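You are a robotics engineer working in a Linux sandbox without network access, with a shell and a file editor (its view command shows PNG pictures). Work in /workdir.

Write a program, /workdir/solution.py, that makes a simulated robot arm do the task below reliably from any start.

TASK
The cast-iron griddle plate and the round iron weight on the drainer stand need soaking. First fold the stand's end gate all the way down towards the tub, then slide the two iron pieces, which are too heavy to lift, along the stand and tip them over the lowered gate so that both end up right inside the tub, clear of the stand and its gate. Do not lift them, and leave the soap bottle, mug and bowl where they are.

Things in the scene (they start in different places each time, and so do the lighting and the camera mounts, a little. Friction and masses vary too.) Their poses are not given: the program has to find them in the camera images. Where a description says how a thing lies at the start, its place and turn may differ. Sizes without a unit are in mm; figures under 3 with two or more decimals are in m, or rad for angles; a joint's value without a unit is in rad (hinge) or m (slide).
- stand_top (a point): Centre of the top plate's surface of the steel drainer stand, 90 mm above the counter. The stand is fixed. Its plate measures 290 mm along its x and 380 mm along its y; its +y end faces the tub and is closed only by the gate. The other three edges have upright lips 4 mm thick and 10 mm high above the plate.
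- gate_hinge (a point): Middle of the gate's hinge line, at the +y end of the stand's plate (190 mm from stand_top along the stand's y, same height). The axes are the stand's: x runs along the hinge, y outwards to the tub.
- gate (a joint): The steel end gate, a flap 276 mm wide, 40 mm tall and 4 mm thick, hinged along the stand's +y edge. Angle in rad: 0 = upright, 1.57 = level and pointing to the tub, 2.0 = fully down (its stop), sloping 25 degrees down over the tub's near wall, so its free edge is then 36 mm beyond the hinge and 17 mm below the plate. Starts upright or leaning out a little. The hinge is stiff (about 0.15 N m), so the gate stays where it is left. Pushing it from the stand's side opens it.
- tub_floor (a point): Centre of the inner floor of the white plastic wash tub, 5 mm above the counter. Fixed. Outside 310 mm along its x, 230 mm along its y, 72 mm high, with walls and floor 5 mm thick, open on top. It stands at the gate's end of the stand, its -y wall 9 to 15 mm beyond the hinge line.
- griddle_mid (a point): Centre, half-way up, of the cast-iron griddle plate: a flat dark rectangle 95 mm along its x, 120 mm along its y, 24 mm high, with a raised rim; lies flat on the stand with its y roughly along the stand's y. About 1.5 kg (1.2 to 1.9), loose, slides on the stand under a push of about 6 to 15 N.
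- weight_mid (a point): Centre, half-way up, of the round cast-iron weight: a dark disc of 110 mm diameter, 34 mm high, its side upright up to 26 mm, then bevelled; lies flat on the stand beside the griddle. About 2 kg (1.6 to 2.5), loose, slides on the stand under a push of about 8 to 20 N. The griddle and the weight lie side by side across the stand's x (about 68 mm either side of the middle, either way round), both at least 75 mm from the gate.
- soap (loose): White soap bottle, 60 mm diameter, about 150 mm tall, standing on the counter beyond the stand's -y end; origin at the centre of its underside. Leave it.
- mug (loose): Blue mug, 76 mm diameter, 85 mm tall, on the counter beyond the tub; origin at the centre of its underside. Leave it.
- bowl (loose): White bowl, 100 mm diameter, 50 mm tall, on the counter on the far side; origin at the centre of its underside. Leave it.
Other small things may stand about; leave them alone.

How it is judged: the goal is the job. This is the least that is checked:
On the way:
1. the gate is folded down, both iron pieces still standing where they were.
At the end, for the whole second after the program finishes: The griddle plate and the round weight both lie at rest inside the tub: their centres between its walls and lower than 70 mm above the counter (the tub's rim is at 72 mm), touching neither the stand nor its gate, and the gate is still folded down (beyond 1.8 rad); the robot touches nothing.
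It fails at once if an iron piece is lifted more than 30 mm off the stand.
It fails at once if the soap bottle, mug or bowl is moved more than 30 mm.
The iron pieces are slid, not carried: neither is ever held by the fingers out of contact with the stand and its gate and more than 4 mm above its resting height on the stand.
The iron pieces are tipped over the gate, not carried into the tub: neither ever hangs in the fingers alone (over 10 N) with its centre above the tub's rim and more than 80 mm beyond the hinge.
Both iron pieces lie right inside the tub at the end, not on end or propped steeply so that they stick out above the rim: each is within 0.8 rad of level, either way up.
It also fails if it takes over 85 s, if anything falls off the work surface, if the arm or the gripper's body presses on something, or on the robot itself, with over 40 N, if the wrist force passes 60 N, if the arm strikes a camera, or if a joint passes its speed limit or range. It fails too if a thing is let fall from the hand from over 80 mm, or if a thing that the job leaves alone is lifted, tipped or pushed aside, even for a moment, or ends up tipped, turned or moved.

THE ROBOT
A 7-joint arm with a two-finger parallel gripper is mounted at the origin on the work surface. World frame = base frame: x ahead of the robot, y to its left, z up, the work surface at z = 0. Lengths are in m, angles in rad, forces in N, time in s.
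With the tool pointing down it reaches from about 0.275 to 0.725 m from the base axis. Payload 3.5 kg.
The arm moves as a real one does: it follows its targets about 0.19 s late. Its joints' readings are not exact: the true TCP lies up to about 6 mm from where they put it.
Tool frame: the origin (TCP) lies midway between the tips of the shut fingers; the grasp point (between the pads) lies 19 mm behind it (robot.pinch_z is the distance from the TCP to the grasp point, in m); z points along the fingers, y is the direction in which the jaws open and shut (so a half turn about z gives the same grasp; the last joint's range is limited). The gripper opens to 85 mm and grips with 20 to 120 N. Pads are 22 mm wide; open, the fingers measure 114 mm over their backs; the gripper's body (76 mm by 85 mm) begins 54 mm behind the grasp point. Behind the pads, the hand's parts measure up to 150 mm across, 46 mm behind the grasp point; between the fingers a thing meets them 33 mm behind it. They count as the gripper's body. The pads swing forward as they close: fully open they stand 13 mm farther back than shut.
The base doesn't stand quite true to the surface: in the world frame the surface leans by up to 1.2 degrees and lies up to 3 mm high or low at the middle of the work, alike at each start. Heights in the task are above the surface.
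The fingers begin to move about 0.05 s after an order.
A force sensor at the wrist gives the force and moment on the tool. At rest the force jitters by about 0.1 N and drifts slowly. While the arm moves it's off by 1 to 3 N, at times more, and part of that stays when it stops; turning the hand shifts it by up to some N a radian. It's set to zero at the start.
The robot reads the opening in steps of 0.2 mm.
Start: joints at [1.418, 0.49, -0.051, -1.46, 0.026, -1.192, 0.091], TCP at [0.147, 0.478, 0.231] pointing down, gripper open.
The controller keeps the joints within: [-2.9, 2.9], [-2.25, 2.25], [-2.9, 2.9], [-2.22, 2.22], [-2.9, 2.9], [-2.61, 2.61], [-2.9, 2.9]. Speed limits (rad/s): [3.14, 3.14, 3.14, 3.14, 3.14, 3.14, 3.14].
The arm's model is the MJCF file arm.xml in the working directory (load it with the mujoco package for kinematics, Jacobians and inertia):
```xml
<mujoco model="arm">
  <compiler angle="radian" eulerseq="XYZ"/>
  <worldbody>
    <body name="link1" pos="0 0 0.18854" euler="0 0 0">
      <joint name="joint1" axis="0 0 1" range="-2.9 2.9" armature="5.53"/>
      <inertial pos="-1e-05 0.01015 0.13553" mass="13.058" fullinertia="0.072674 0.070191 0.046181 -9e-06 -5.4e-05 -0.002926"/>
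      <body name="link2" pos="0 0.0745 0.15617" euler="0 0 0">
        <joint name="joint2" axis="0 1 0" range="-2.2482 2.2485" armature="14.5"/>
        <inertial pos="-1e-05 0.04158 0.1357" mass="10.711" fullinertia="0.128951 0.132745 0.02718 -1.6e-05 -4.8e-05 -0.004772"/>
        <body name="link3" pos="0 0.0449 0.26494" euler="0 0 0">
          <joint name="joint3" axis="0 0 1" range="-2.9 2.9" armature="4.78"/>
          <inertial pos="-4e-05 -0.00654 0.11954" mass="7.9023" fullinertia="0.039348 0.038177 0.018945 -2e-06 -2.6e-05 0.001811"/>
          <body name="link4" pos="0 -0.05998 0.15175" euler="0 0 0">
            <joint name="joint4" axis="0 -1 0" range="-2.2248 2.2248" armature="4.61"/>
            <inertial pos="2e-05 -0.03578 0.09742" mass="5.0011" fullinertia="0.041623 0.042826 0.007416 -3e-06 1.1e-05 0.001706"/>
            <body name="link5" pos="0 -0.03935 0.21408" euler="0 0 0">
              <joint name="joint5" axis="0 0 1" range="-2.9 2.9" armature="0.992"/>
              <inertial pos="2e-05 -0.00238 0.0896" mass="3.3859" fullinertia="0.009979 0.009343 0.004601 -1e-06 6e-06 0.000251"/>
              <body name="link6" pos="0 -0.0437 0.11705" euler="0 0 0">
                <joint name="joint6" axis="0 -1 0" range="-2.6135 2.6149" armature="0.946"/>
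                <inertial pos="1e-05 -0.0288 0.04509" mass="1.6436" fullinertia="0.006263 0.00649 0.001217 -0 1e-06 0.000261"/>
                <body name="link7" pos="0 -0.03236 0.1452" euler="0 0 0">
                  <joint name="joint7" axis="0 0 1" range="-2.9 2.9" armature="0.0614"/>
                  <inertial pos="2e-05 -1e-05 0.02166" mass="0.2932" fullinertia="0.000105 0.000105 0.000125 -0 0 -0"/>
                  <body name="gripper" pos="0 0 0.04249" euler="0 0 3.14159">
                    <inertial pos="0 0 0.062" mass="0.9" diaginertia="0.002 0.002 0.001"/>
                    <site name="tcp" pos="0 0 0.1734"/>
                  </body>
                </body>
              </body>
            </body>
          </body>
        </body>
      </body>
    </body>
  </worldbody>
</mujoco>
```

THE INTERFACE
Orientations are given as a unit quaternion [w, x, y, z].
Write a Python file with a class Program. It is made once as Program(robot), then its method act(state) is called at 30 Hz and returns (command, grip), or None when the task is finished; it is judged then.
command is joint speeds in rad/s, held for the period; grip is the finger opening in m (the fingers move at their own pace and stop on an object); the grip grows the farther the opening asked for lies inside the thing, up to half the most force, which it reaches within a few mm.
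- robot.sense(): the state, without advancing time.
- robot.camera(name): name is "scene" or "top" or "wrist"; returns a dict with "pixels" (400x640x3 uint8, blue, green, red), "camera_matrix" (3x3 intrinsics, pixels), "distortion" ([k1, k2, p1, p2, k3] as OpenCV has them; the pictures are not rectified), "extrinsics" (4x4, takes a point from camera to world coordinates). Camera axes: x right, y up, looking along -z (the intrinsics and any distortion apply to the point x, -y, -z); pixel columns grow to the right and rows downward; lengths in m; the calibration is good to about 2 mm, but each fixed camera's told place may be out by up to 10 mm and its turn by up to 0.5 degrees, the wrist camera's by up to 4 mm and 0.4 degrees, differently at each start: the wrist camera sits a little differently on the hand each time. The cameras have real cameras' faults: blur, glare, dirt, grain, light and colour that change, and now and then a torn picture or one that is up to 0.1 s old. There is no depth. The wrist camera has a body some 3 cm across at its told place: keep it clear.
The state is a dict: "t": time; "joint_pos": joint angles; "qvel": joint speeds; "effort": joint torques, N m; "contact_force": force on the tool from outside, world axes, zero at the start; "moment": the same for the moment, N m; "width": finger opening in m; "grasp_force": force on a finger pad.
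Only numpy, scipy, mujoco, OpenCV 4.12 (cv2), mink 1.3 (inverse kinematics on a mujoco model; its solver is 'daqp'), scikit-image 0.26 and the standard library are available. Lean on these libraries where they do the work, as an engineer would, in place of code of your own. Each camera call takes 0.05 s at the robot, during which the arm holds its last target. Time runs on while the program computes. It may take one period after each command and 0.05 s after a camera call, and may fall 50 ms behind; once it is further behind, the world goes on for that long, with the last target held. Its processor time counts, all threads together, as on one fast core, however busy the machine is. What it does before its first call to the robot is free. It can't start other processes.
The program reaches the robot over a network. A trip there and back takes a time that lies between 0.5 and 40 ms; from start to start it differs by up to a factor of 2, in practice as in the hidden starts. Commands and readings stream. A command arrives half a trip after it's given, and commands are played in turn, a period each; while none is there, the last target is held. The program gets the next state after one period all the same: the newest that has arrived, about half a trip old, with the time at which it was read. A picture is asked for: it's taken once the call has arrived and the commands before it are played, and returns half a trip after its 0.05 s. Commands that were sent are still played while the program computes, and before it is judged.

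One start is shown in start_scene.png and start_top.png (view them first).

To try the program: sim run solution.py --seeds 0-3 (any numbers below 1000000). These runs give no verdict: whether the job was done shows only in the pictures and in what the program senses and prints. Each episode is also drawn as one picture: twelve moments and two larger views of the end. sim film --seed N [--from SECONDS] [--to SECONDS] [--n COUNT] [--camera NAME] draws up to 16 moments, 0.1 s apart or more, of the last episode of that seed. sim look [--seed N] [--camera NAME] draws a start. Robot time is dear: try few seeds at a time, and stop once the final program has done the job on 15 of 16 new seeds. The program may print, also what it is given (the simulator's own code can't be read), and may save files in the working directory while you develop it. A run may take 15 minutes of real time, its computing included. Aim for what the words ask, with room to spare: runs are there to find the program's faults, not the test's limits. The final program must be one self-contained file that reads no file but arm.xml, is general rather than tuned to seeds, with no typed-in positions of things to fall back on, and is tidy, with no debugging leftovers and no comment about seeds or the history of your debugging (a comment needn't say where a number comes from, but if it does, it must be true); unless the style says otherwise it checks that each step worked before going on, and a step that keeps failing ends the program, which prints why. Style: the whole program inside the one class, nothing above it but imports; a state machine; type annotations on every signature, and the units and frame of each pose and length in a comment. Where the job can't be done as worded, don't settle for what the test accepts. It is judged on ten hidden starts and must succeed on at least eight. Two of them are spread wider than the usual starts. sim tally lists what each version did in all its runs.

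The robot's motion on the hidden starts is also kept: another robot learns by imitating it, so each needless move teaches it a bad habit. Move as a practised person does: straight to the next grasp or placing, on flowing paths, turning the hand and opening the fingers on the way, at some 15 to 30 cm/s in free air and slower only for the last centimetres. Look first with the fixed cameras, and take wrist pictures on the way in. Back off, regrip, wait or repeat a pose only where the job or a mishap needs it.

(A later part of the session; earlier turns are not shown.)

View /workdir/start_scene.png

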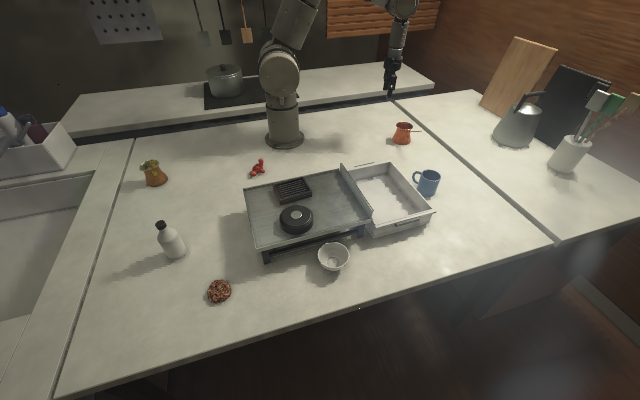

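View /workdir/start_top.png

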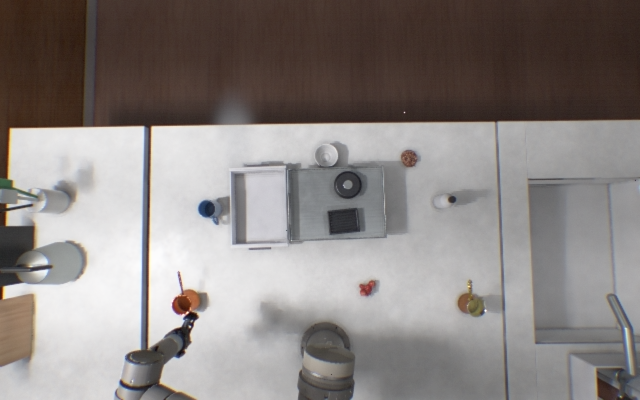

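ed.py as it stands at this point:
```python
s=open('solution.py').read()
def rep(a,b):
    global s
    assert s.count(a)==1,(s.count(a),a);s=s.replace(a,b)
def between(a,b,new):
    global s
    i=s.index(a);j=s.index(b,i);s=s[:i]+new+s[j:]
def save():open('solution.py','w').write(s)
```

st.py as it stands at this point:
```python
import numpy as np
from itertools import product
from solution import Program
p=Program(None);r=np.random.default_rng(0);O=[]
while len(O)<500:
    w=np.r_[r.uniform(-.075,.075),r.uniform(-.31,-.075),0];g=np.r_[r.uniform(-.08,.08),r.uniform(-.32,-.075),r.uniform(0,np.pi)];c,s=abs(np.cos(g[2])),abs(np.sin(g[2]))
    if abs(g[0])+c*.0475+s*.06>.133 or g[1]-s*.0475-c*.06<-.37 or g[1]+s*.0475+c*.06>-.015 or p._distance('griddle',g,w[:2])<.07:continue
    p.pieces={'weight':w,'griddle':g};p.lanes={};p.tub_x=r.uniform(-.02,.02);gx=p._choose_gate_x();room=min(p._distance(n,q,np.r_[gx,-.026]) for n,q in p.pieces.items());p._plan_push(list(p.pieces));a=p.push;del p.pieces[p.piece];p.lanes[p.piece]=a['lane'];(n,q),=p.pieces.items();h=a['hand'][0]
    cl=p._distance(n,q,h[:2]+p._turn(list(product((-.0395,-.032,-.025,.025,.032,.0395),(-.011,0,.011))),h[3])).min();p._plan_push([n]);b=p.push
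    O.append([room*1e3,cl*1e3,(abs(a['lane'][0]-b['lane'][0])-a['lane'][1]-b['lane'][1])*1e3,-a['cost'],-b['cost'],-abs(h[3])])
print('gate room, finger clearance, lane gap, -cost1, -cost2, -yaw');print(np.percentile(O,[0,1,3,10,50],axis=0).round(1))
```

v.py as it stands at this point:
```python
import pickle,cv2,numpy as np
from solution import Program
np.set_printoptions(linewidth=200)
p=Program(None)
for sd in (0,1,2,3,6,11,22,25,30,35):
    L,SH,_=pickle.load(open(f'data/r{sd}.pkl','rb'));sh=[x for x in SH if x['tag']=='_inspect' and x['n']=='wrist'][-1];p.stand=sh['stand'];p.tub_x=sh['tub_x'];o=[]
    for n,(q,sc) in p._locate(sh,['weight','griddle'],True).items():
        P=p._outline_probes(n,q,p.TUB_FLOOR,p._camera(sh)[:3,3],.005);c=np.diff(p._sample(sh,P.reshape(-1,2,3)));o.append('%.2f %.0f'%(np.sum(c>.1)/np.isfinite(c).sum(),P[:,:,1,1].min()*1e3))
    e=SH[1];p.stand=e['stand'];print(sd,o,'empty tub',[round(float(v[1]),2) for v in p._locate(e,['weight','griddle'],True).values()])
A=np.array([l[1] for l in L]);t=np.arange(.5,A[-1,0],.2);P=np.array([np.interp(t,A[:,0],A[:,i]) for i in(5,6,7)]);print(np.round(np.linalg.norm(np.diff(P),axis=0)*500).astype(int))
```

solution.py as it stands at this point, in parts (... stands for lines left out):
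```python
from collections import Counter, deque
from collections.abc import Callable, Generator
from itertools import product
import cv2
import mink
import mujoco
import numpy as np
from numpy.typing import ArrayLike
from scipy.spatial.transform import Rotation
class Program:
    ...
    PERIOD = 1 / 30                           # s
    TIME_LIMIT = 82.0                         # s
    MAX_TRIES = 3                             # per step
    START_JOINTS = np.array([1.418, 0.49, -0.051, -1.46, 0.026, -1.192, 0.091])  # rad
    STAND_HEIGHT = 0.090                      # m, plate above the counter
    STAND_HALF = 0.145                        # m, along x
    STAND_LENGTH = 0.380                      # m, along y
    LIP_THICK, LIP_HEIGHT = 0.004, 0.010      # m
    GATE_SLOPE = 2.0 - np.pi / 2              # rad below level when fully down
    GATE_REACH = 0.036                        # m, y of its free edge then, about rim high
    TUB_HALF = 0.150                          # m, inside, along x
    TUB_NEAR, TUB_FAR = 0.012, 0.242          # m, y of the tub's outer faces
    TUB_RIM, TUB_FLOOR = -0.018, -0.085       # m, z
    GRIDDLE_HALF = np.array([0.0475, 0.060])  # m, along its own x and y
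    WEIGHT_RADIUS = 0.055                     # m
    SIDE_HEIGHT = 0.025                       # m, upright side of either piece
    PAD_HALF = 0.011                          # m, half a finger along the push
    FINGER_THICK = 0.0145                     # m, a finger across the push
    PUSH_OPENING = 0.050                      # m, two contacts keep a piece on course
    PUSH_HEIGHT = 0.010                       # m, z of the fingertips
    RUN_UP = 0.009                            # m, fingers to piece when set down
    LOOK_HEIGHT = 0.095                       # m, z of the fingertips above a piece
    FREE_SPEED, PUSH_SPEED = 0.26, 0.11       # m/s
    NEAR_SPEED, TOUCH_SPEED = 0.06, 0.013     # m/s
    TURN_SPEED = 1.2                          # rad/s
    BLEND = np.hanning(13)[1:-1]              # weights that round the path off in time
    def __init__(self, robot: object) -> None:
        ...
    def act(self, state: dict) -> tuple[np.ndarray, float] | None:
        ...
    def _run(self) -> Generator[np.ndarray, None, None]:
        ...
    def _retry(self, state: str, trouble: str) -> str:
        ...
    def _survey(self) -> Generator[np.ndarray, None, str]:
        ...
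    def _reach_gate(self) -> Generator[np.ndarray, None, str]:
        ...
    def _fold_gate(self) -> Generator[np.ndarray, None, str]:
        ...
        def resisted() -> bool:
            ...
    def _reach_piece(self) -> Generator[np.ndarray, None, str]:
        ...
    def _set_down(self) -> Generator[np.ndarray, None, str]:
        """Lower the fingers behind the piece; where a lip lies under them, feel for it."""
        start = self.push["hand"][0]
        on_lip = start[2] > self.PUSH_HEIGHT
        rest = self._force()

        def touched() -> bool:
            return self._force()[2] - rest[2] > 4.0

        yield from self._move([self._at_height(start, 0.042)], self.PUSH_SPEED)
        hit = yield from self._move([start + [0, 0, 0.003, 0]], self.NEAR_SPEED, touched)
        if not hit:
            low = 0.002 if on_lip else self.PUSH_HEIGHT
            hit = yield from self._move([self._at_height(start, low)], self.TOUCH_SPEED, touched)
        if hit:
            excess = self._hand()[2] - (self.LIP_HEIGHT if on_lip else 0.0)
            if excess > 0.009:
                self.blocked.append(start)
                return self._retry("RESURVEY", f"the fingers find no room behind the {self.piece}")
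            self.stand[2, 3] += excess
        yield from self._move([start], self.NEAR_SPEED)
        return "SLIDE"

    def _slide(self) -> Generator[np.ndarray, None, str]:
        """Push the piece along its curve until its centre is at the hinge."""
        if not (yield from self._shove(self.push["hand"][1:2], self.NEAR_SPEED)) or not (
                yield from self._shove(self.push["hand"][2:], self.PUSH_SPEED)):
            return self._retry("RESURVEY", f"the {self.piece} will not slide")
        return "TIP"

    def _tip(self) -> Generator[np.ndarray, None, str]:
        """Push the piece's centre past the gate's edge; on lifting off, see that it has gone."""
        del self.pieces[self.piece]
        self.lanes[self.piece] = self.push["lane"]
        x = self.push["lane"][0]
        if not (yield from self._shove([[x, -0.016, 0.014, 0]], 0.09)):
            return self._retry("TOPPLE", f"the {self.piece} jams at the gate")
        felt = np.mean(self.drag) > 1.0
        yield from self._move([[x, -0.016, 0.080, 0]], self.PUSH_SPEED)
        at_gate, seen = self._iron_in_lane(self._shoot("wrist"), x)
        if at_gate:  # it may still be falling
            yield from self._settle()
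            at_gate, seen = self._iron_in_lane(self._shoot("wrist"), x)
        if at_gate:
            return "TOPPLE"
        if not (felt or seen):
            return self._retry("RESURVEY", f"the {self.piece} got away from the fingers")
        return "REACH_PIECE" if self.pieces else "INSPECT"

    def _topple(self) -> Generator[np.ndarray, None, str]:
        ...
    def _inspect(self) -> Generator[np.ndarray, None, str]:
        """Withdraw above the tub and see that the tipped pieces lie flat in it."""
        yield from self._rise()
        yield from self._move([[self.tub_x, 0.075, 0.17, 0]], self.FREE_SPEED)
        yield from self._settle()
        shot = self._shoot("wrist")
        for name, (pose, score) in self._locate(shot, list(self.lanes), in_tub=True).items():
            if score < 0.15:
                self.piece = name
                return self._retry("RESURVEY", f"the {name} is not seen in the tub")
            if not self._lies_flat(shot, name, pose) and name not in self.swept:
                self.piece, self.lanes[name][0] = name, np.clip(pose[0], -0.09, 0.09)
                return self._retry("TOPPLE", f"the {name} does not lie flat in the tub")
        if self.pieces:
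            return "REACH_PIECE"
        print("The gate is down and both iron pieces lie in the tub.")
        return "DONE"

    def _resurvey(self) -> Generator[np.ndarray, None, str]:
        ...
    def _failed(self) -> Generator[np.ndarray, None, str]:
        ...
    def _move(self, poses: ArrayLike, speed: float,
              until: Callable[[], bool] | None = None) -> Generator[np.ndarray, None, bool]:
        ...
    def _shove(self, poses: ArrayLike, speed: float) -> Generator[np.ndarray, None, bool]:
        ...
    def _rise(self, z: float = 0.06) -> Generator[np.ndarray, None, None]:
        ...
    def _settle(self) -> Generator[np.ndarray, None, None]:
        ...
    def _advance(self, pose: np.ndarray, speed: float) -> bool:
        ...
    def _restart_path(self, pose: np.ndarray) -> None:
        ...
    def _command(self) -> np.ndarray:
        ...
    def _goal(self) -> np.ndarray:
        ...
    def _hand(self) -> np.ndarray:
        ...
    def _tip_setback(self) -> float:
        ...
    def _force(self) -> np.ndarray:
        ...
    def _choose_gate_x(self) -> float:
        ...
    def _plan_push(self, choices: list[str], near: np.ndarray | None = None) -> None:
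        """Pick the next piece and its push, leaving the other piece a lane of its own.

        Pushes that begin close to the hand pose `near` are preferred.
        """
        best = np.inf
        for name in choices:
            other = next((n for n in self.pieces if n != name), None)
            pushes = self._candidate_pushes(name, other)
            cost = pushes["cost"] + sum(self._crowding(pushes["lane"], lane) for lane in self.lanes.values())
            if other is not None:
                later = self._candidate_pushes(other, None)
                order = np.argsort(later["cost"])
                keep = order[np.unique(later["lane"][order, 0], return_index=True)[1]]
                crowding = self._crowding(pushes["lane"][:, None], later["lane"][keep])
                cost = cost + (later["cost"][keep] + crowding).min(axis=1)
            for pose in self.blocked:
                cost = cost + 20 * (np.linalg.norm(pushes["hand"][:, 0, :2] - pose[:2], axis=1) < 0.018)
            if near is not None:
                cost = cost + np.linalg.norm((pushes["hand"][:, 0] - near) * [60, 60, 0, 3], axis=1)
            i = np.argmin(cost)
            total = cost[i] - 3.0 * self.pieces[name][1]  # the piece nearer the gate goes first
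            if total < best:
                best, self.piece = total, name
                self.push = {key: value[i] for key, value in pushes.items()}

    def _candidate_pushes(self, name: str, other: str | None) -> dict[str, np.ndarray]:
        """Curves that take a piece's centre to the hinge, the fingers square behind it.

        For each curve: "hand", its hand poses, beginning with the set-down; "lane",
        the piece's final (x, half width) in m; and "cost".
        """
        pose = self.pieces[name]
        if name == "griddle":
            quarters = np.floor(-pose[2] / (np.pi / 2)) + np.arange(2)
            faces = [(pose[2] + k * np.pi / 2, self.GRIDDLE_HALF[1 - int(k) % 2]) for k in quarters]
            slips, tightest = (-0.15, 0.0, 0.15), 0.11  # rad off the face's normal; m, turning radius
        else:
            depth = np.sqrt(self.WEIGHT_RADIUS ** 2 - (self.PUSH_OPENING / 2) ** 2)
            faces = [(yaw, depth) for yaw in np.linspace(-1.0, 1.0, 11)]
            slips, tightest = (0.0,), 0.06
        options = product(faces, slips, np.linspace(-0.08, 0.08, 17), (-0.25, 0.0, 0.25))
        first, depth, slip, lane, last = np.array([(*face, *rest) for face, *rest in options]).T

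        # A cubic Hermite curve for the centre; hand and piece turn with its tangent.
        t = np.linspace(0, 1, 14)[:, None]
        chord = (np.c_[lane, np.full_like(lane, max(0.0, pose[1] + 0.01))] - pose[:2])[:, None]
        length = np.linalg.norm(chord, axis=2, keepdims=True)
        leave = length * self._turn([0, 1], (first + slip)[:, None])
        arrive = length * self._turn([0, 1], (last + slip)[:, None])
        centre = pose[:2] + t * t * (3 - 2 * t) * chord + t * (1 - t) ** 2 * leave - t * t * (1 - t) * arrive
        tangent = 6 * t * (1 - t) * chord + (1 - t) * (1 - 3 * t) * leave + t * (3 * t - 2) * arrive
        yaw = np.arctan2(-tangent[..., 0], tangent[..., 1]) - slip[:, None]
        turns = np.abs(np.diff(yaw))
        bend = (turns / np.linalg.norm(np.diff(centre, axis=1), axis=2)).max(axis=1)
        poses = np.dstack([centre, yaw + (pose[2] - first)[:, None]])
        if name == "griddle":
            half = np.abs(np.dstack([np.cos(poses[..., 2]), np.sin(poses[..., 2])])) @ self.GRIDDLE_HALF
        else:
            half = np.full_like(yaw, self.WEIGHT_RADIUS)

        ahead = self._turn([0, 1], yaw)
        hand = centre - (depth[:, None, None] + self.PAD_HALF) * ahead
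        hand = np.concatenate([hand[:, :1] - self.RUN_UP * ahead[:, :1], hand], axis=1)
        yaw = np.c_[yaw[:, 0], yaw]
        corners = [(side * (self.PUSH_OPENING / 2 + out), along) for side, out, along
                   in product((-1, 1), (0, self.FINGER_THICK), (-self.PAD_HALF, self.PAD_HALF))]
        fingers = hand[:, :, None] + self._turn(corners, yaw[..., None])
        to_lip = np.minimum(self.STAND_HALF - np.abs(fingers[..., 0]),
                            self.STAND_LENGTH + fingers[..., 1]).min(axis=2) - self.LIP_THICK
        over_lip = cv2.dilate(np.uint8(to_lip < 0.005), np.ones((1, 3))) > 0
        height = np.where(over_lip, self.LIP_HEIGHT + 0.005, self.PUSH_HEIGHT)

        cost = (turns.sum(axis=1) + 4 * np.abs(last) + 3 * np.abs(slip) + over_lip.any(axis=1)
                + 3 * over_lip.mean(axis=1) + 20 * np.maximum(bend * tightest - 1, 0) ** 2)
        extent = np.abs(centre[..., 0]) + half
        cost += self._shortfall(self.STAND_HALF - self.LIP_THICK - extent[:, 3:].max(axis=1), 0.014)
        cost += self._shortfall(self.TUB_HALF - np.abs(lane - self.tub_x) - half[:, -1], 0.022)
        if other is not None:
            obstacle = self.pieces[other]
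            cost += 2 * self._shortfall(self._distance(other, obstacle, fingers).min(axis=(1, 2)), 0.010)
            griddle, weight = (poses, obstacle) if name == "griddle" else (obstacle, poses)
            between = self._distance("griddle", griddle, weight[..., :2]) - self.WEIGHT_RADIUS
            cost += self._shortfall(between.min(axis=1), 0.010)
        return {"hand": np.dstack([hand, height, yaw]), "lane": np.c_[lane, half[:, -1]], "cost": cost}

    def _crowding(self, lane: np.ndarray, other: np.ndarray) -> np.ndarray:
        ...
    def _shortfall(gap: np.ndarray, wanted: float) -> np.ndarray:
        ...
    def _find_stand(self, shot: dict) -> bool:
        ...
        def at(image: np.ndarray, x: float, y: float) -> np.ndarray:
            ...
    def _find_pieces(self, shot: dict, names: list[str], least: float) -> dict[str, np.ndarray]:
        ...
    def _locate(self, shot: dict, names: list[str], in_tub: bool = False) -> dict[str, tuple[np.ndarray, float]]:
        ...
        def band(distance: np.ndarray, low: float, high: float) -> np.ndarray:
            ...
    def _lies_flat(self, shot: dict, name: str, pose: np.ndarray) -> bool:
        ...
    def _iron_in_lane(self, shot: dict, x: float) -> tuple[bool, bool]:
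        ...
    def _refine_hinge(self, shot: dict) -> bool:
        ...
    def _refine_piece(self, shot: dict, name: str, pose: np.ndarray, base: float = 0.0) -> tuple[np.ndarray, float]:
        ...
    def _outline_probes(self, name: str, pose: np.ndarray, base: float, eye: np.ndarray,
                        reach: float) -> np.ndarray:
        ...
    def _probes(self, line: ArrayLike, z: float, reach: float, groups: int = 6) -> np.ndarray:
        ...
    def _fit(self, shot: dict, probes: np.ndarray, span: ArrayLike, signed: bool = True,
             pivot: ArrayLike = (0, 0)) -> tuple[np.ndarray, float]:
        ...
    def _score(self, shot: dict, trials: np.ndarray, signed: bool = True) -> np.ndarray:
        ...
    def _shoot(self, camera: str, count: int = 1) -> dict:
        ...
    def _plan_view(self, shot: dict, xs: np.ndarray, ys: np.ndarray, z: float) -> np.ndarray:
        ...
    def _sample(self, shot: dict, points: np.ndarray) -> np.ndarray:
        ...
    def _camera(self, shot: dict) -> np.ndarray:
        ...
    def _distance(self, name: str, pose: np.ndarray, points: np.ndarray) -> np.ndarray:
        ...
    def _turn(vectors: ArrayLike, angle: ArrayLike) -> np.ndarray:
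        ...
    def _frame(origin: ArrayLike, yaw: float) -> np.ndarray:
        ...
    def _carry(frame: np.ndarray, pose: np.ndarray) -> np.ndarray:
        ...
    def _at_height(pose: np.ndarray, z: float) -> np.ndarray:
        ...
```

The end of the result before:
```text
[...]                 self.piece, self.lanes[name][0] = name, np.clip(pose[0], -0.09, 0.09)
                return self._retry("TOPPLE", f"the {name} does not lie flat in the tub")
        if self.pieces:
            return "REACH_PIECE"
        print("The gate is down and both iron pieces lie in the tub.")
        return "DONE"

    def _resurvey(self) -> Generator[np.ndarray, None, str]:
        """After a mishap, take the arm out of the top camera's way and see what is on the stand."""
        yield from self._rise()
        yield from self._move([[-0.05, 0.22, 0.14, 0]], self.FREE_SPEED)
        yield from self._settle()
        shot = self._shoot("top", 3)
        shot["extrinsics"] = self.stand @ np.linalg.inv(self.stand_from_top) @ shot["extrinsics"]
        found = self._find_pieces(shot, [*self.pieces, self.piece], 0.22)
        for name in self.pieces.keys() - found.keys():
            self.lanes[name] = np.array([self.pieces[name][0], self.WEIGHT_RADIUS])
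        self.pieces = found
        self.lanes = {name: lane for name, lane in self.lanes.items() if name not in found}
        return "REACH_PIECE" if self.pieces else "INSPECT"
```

```bash
cd /workdir; cat > p8.py <<'E'
from ed import *
rep("felt = np.mean(self.drag) > 1.0","felt = np.percentile(self.drag, 75) > 1.0")
between("            if score < 0.15:\n","                return self._retry(\"TOPPLE\", f\"the {name} does","""            if score > 0.15 and self._lies_flat(shot, name, pose):
                continue
            self.piece, unseen = name, f"the {name} is not seen in the tub"
            if score < 0.25 and (name in self.swept or not self.tries[unseen]):
                return self._retry("RESURVEY", unseen)
            if name not in self.swept:
                self.lanes[name][0] = np.clip(pose[0], -0.09, 0.09)
""")
rep('''        hit = yield from self._move([start + [0, 0, 0.003, 0]], self.NEAR_SPEED, touched)''','''        speed = self.NEAR_SPEED if self.push["room"] > 0.008 else 2 * self.TOUCH_SPEED
        hit = yield from self._move([start + [0, 0, 0.003, 0]], speed, touched)''')
rep('''        if other is not None:
            obstacle = self.pieces[other]
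            cost += 2 * self._shortfall(self._distance(other, obstacle, fingers).min(axis=(1, 2)), 0.010)
''','''        room = np.full_like(cost, np.inf)
        if other is not None:
            obstacle = self.pieces[other]
            room = self._distance(other, obstacle, fingers).min(axis=(1, 2))
            cost += 5 * self._shortfall(room, 0.010)
''')
rep('half[:, -1]], "cost"','half[:, -1]], "room": room, "cost"')
rep('''in m; and "cost".''','''in m; "room", the least gap (m) between
        the fingers and the other piece; and "cost".''')
rep('''        if not (yield from self._shove(self.push["hand"][1:2], self.NEAR_SPEED)) or not (
                yield from self._shove(self.push["hand"][2:], self.PUSH_SPEED)):
            return self._retry("RESURVEY", f"the {self.piece} will not slide")
''','''        path = self.push["hand"]
        for poses, speed in ((path[1:2], self.NEAR_SPEED), (path[2:], self.PUSH_SPEED)):
            if not (yield from self._shove(poses, speed)):
                return self._retry("RESURVEY", f"the {self.piece} will not slide")
''')
save()
import pickle,numpy as np
for sd in (0,1,2,6,11,22,25,30,35):
    L=pickle.load(open(f'data/r{sd}.pkl','rb'))[0]
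    for i in range(1,len(L)):
        if L[i][0]=='_slide' and L[i-1][0]!='_slide':
            j=next(j for j in range(i+8,len(L)) if L[j][1][10]<-1.5);print(round(np.linalg.norm(L[j][1][5:7]-L[i][1][5:7])*1e3),end=' ')
E
python p8.py; python st.py
```

```text
14 12 13 10 15 13 12 12 14 15 12 2 20 11 12 14 13 12 gate room, finger clearance, lane gap, -cost1, -cost2, -yaw
[[ 39.8  -1.9 -15.  -50.6  -4.8  -1.6]
 [ 39.8   6.1  -2.5 -21.   -3.6  -1.5]
 [ 39.9   8.    5.  -10.2  -3.   -1.4]
 [ 40.4  11.8  15.   -3.5  -2.6  -1.1]
 [ 43.1  33.8  27.5  -0.9  -1.1  -0.4]]
```

```bash
cd /workdir; cat > ends.py <<'E'
import sys,glob,cv2,numpy as np
I=[]
for s in range(int(sys.argv[1]),int(sys.argv[2])+1):
    im=cv2.imread(sorted(glob.glob(f'pics/film_*_{s}.png'))[-1])[675:];im=cv2.resize(im,None,fx=.78,fy=.78,interpolation=cv2.INTER_AREA);cv2.putText(im,str(s),(5,45),0,1,(0,0,255),2);I.append(im)
cv2.imwrite('t.png',np.vstack([np.hstack(I[i:i+2]) for i in range(0,len(I),2)]))
E
for r in 1000-1003 1004-1007; do sim run solution.py --seeds $r | sed 's/(forces smoothed.*limit)//'; done; python ends.py 1000 1007
```

View /workdir/t.png

```text
seed 1000: ran (20.37 s, 0.15 s of it while the program computed)
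  peaks : {'wrist_N': 23.21, 'joint_speed': 0.28}
  printed:
    The gate is down and both iron pieces lie in the tub.
seed 1001: ran (21.57 s, 0.15 s of it while the program computed)
  peaks : {'wrist_N': 25.16, 'joint_speed': 0.26}
  printed:
    The gate is down and both iron pieces lie in the tub.
seed 1002: ran (23.47 s, 0.17 s of it while the program computed)
  peaks : {'wrist_N': 21.88, 'joint_speed': 0.24}
  printed:
    The gate is down and both iron pieces lie in the tub.
seed 1003: ran (21.22 s, 0.17 s of it while the program computed)
  peaks : {'wrist_N': 22.25, 'joint_speed': 0.46}
  printed:
    The gate is down and both iron pieces lie in the tub.
seed 1000 drawn, picture: /workdir/pics/film_22_1000.png
seed 1001 drawn, picture: /workdir/pics/film_22_1001.png
seed 1002 drawn, picture: /workdir/pics/film_22_1002.png
seed 1003 drawn, picture: /workdir/pics/film_22_1003.png
4 run
seed 1004: ran (21.53 s, 0.17 s of it while the program computed)
  peaks : {'wrist_N': 20.83, 'joint_speed': 0.26}
  printed:
    The gate is down and both iron pieces lie in the tub.
seed 1005: ran (23.73 s, 0.17 s of it while the program computed)
  peaks : {'wrist_N': 27.08, 'joint_speed': 0.57}
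  printed:
    The gate is down and both iron pieces lie in the tub.
seed 1006: ran (21.37 s, 0.15 s of it while the program computed)
  peaks : {'wrist_N': 23.17, 'joint_speed': 0.27}
  printed:
    The gate is down and both iron pieces lie in the tub.
seed 1007: ran (21.87 s, 0.16 s of it while the program computed)
  peaks : {'wrist_N': 22.5, 'joint_speed': 0.54}
  printed:
    The gate is down and both iron pieces lie in the tub.
seed 1004 drawn, picture: /workdir/pics/film_26_1004.png
seed 1005 drawn, picture: /workdir/pics/film_26_1005.png
seed 1006 drawn, picture: /workdir/pics/film_26_1006.png
seed 1007 drawn, picture: /workdir/pics/film_26_1007.png
4 run
```

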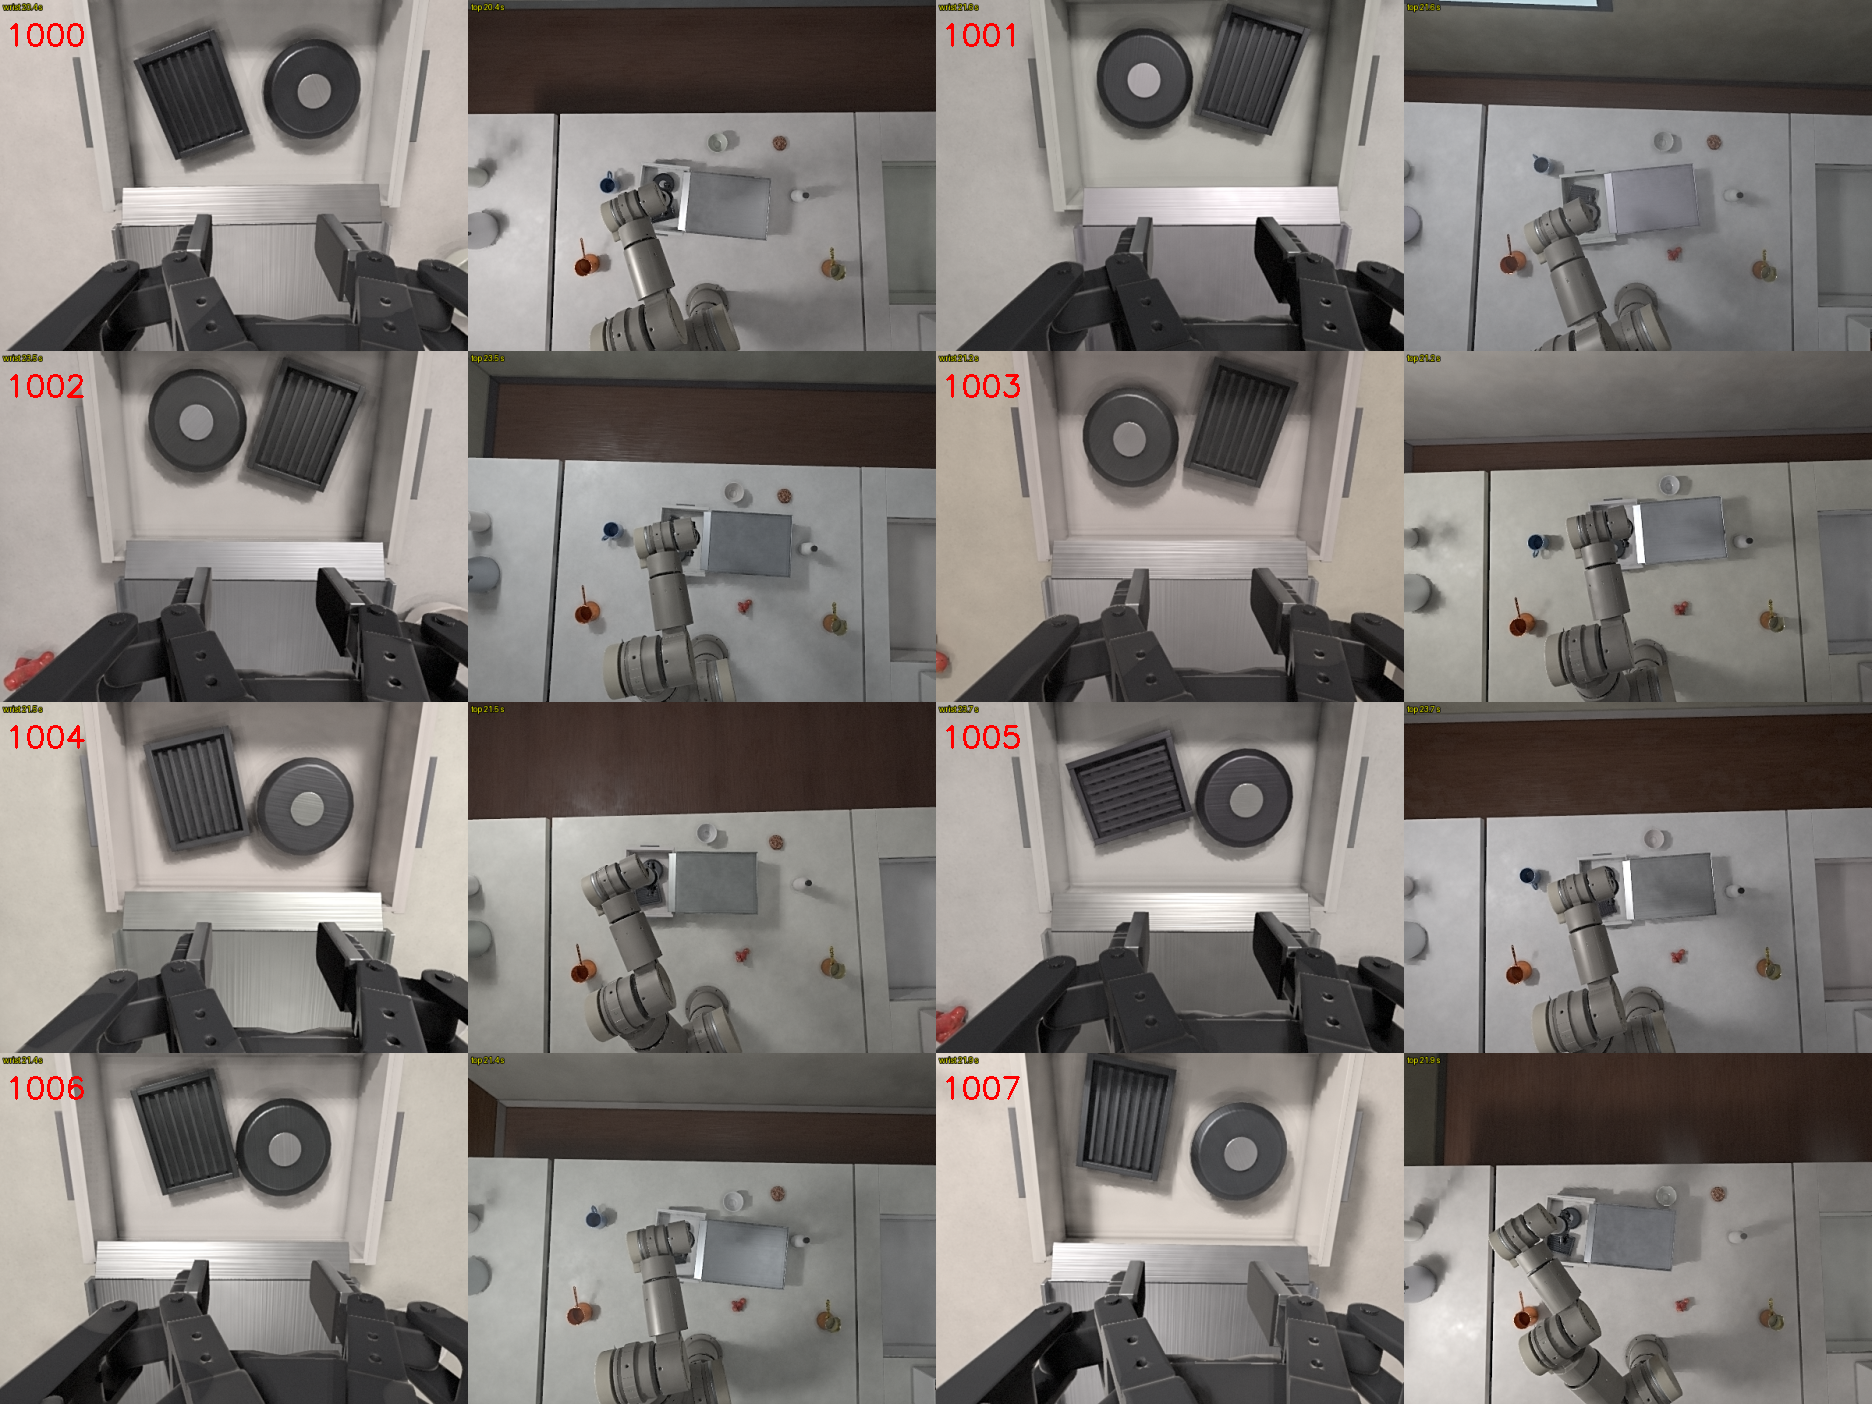

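```bash
cd /workdir; for r in 1008-1011 1012-1015; do sim run solution.py --seeds $r | sed 's/(forces smoothed.*limit)//' | grep -v -e drawn -e printed; done; python ends.py 1008 1015; sim tally; sed -n 1,95p solution.py; grep -n -i -e seed -e debug -e pickle -e 'open(' solution.py
```

View /workdir/t.png

```text
seed 1008: ran (20.61 s, 0.16 s of it while the program computed)
  peaks : {'wrist_N': 21.65, 'joint_speed': 0.3}
    The gate is down and both iron pieces lie in the tub.
seed 1009: ran (22.5 s, 0.18 s of it while the program computed)
  peaks : {'wrist_N': 24.46, 'joint_speed': 0.44}
    The gate is down and both iron pieces lie in the tub.
seed 1010: ran (21.04 s, 0.16 s of it while the program computed)
  peaks : {'wrist_N': 22.76, 'joint_speed': 0.26}
    The gate is down and both iron pieces lie in the tub.
seed 1011: ran (21.63 s, 0.15 s of it while the program computed)
  peaks : {'wrist_N': 18.85, 'joint_speed': 0.42}
    The gate is down and both iron pieces lie in the tub.
4 run
seed 1012: ran (20.72 s, 0.16 s of it while the program computed)
  peaks : {'wrist_N': 22.56, 'joint_speed': 0.24}
    The gate is down and both iron pieces lie in the tub.
seed 1013: ran (23.64 s, 0.16 s of it while the program computed)
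  peaks : {'wrist_N': 24.5, 'joint_speed': 0.35}
    The gate is down and both iron pieces lie in the tub.
seed 1014: ran (21.94 s, 0.15 s of it while the program computed)
  peaks : {'wrist_N': 22.61, 'joint_speed': 0.3}
    The gate is down and both iron pieces lie in the tub.
seed 1015: ran (21.58 s, 0.17 s of it while the program computed)
  peaks : {'wrist_N': 24.92, 'joint_speed': 0.44}
    The gate is down and both iron pieces lie in the tub.
4 run
version 1, grab.py: 6 runs, on seeds 0-5; peak wrist force 0 N, highest fall 0 mm, largest shift of a thing to be left alone 0 mm
version 2, exp.py: 1 runs, on seeds 3; peak wrist force 27 N, highest fall 0 mm, largest shift of a thing to be left alone 0 mm
version 3, dev.py: 2 runs, on seeds 2-3; peak wrist force 29 N, highest fall 14 mm, largest shift of a thing to be left alone 0 mm
version 4, dev.py: 4 runs, on seeds 0-2,6; peak wrist force 26 N, highest fall 18 mm, largest shift of a thing to be left alone 0 mm
version 5, dev.py: 5 runs, on seeds 11,22,25,30,35; peak wrist force 32 N, highest fall 21 mm, largest shift of a thing to be left alone 0 mm
version 6, solution.py as it stands: 16 runs, on seeds 1000-1015; peak wrist force 27 N, highest fall 22 mm, largest shift of a thing to be left alone 0 mm
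from collections import Counter, deque
from collections.abc import Callable, Generator
from itertools import product

import cv2
import mink
import mujoco
import numpy as np
from numpy.typing import ArrayLike
from scipy.spatial.transform import Rotation


class Program:
    """Folds the stand's gate down, then slides both iron pieces over it into the tub.

    A state machine: each state is a generator that yields one joint-speed
    command per period and returns the name of the next state.

    Units are m, rad, s and N. Unless marked "world", everything is in the STAND
    frame: origin at the middle of the hinge, x along the hinge, y towards the
    tub, z up from the plate.
      hand pose:  (x, y, z, yaw) of the point midway between the fingertips, the
                  fingers pointing down; at yaw 0 they stand side by side along x
                  and push towards +y, the wrist camera leading.
      piece pose: (x, y, yaw) of its centre; at yaw 0 the griddle is long along y.
      probes:     (groups, samples, 2, 3) pairs of points either side of an edge,
                  the darker side first.
    """

    PERIOD = 1 / 30                           # s
    TIME_LIMIT = 82.0                         # s
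    MAX_TRIES = 3                             # per step
    START_JOINTS = np.array([1.418, 0.49, -0.051, -1.46, 0.026, -1.192, 0.091])  # rad

    STAND_HEIGHT = 0.090                      # m, plate above the counter
    STAND_HALF = 0.145                        # m, along x
    STAND_LENGTH = 0.380                      # m, along y
    LIP_THICK, LIP_HEIGHT = 0.004, 0.010      # m
    GATE_SLOPE = 2.0 - np.pi / 2              # rad below level when fully down
    GATE_REACH = 0.036                        # m, y of its free edge then, about rim high
    TUB_HALF = 0.150                          # m, inside, along x
    TUB_NEAR, TUB_FAR = 0.012, 0.242          # m, y of the tub's outer faces
    TUB_RIM, TUB_FLOOR = -0.018, -0.085       # m, z
    GRIDDLE_HALF = np.array([0.0475, 0.060])  # m, along its own x and y
    WEIGHT_RADIUS = 0.055                     # m
    SIDE_HEIGHT = 0.025                       # m, upright side of either piece

    PAD_HALF = 0.011                          # m, half a finger along the push
    FINGER_THICK = 0.0145                     # m, a finger across the push
    PUSH_OPENING = 0.050                      # m, two contacts keep a piece on course
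    PUSH_HEIGHT = 0.010                       # m, z of the fingertips
    RUN_UP = 0.009                            # m, fingers to piece when set down
    LOOK_HEIGHT = 0.095                       # m, z of the fingertips above a piece
    FREE_SPEED, PUSH_SPEED = 0.26, 0.11       # m/s
    NEAR_SPEED, TOUCH_SPEED = 0.06, 0.013     # m/s
    TURN_SPEED = 1.2                          # rad/s
    BLEND = np.hanning(13)[1:-1]              # weights that round the path off in time

    def __init__(self, robot: object) -> None:
        self.robot = robot
        model = mujoco.MjModel.from_xml_path("arm.xml")
        self.commanded = mink.Configuration(model)
        self.measured = mink.Configuration(model)
        self.tcp_task = mink.FrameTask("tcp", "site", 1.0, 0.5)
        self.elbow_task = mink.PostureTask(model, [0, 0, 0.02, 0, 0, 0, 0], gain=0.05)
        self.elbow_task.set_target(np.zeros(7))
        self.limits = [mink.ConfigurationLimit(model, min_distance_from_limits=0.02)]

        self.sensed: dict = {}
        self.grip = 0.085                         # m, opening asked for
        self.stand = np.eye(4)                    # stand frame -> world
        self.stand_from_top = np.eye(4)           # the same, as the top camera has it
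        self.tub_x = 0.0                          # m, x of the tub's middle
        self.pieces: dict[str, np.ndarray] = {}   # poses of the pieces on the stand
        self.lanes: dict[str, np.ndarray] = {}    # m, (x, half width) of the pieces tipped
        self.piece = ""                           # the piece being worked on
        self.push: dict[str, np.ndarray] = {}     # its push, see _candidate_pushes
        self.blocked: list[np.ndarray] = []       # hand poses at which a set-down failed
        self.gate_x = 0.0                         # m, x at which the gate is pushed
        self.press_y = 0.034                      # m, hand y when pressing the gate home
        self.trail: deque = deque(maxlen=len(self.BLEND))  # latest hand goals, world
        self.give = 0.0                           # m, how far the hand has yielded upwards
        self.drag: list[float] = []               # N, resistance along y during the last shove
        self.swept: set[str] = set()              # pieces over which the fingers met nothing
        self.tries: Counter = Counter()
        self.machine = self._run()

    def act(self, state: dict) -> tuple[np.ndarray, float] | None:
        self.sensed = state
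        if state["t"] > self.TIME_LIMIT:
            print("Giving up: out of time.")
            return None
        speeds = next(self.machine, None)
        return None if speeds is None else (speeds, self.grip)
```

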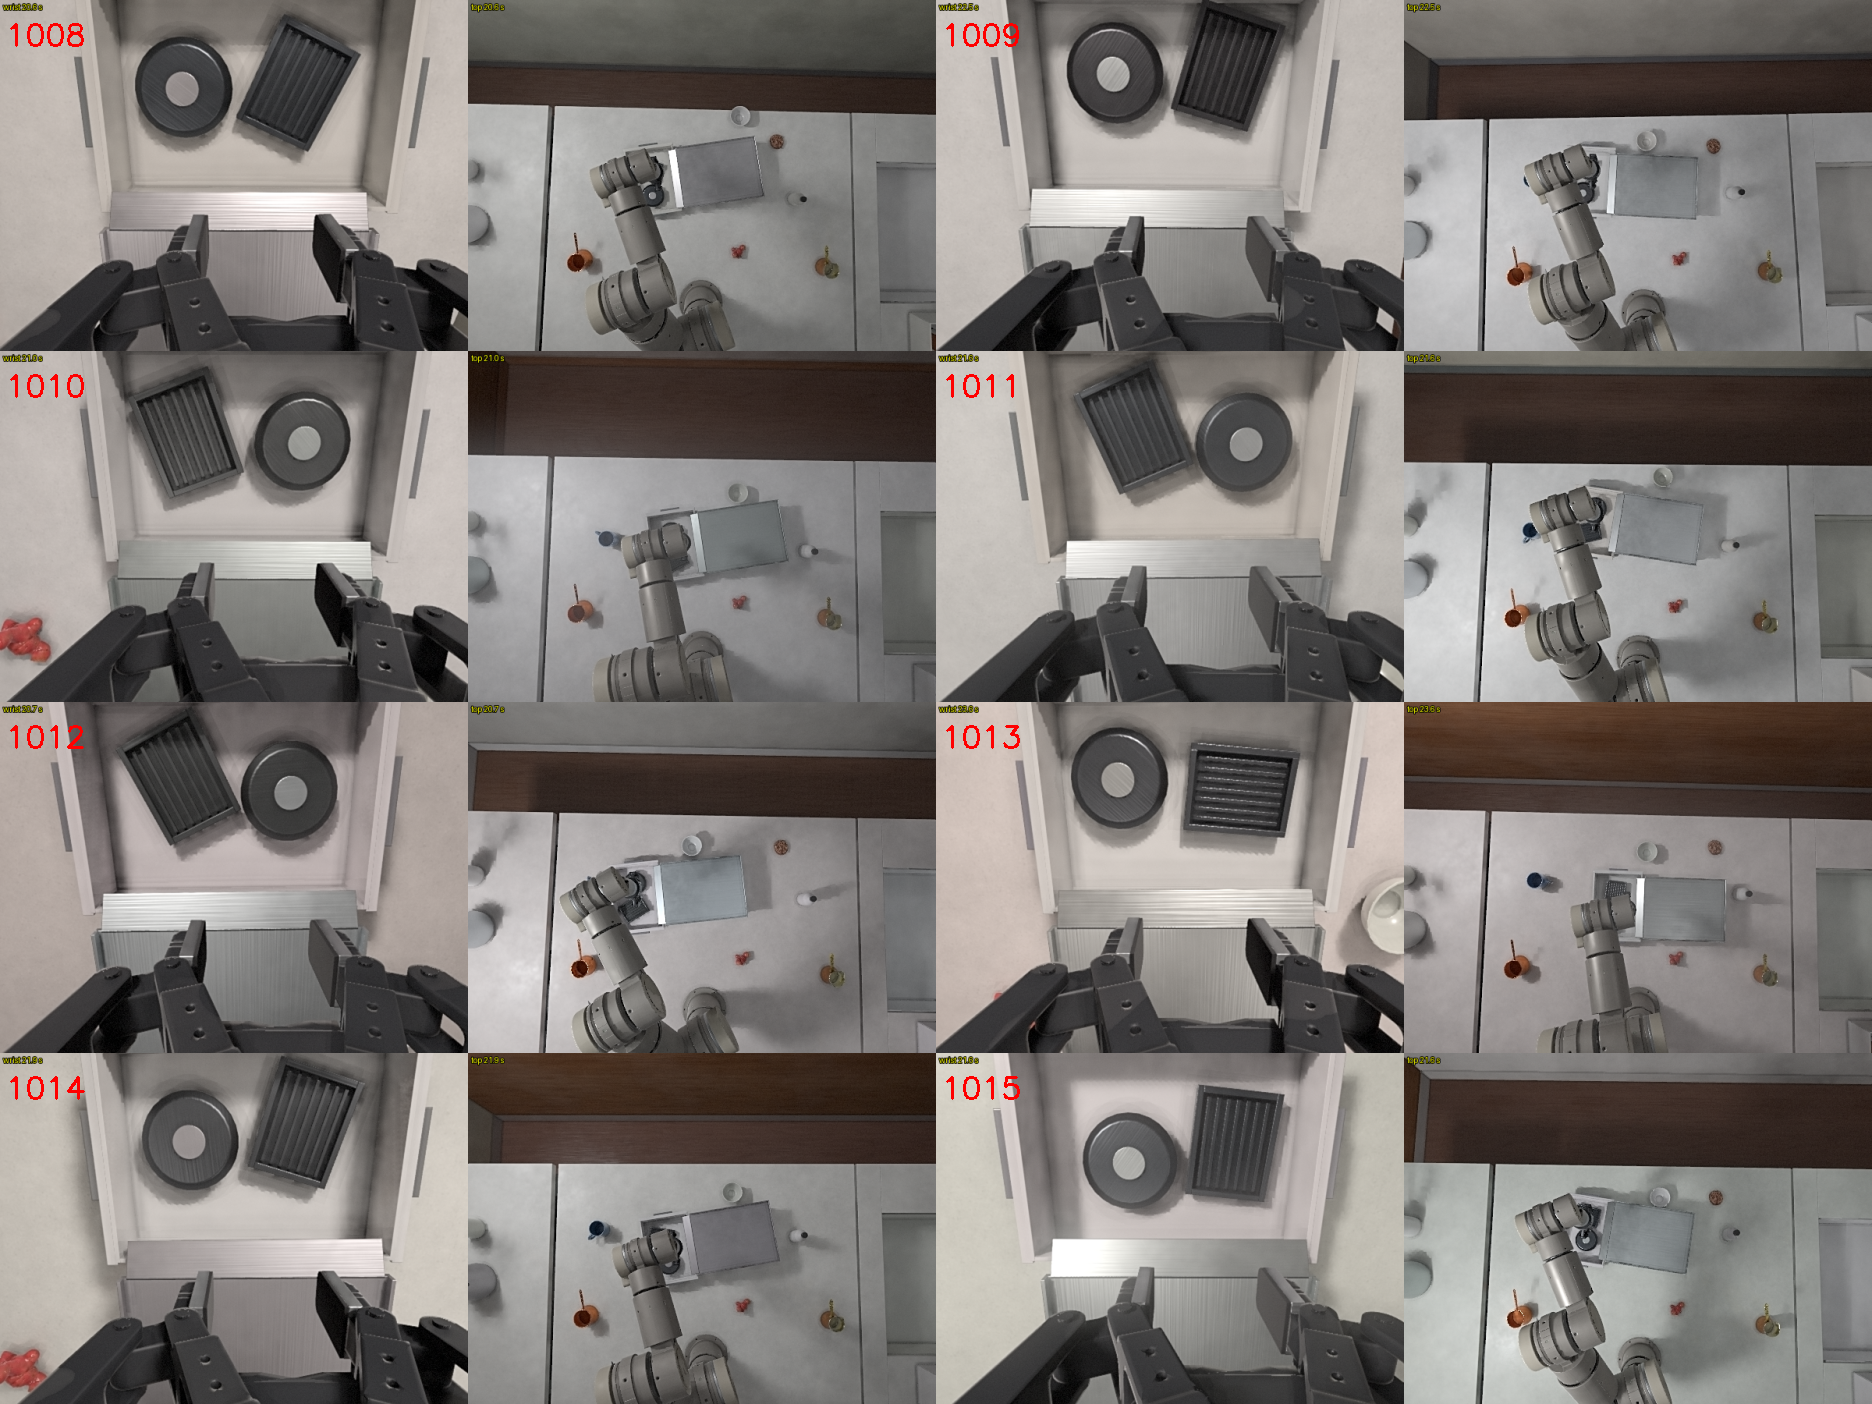

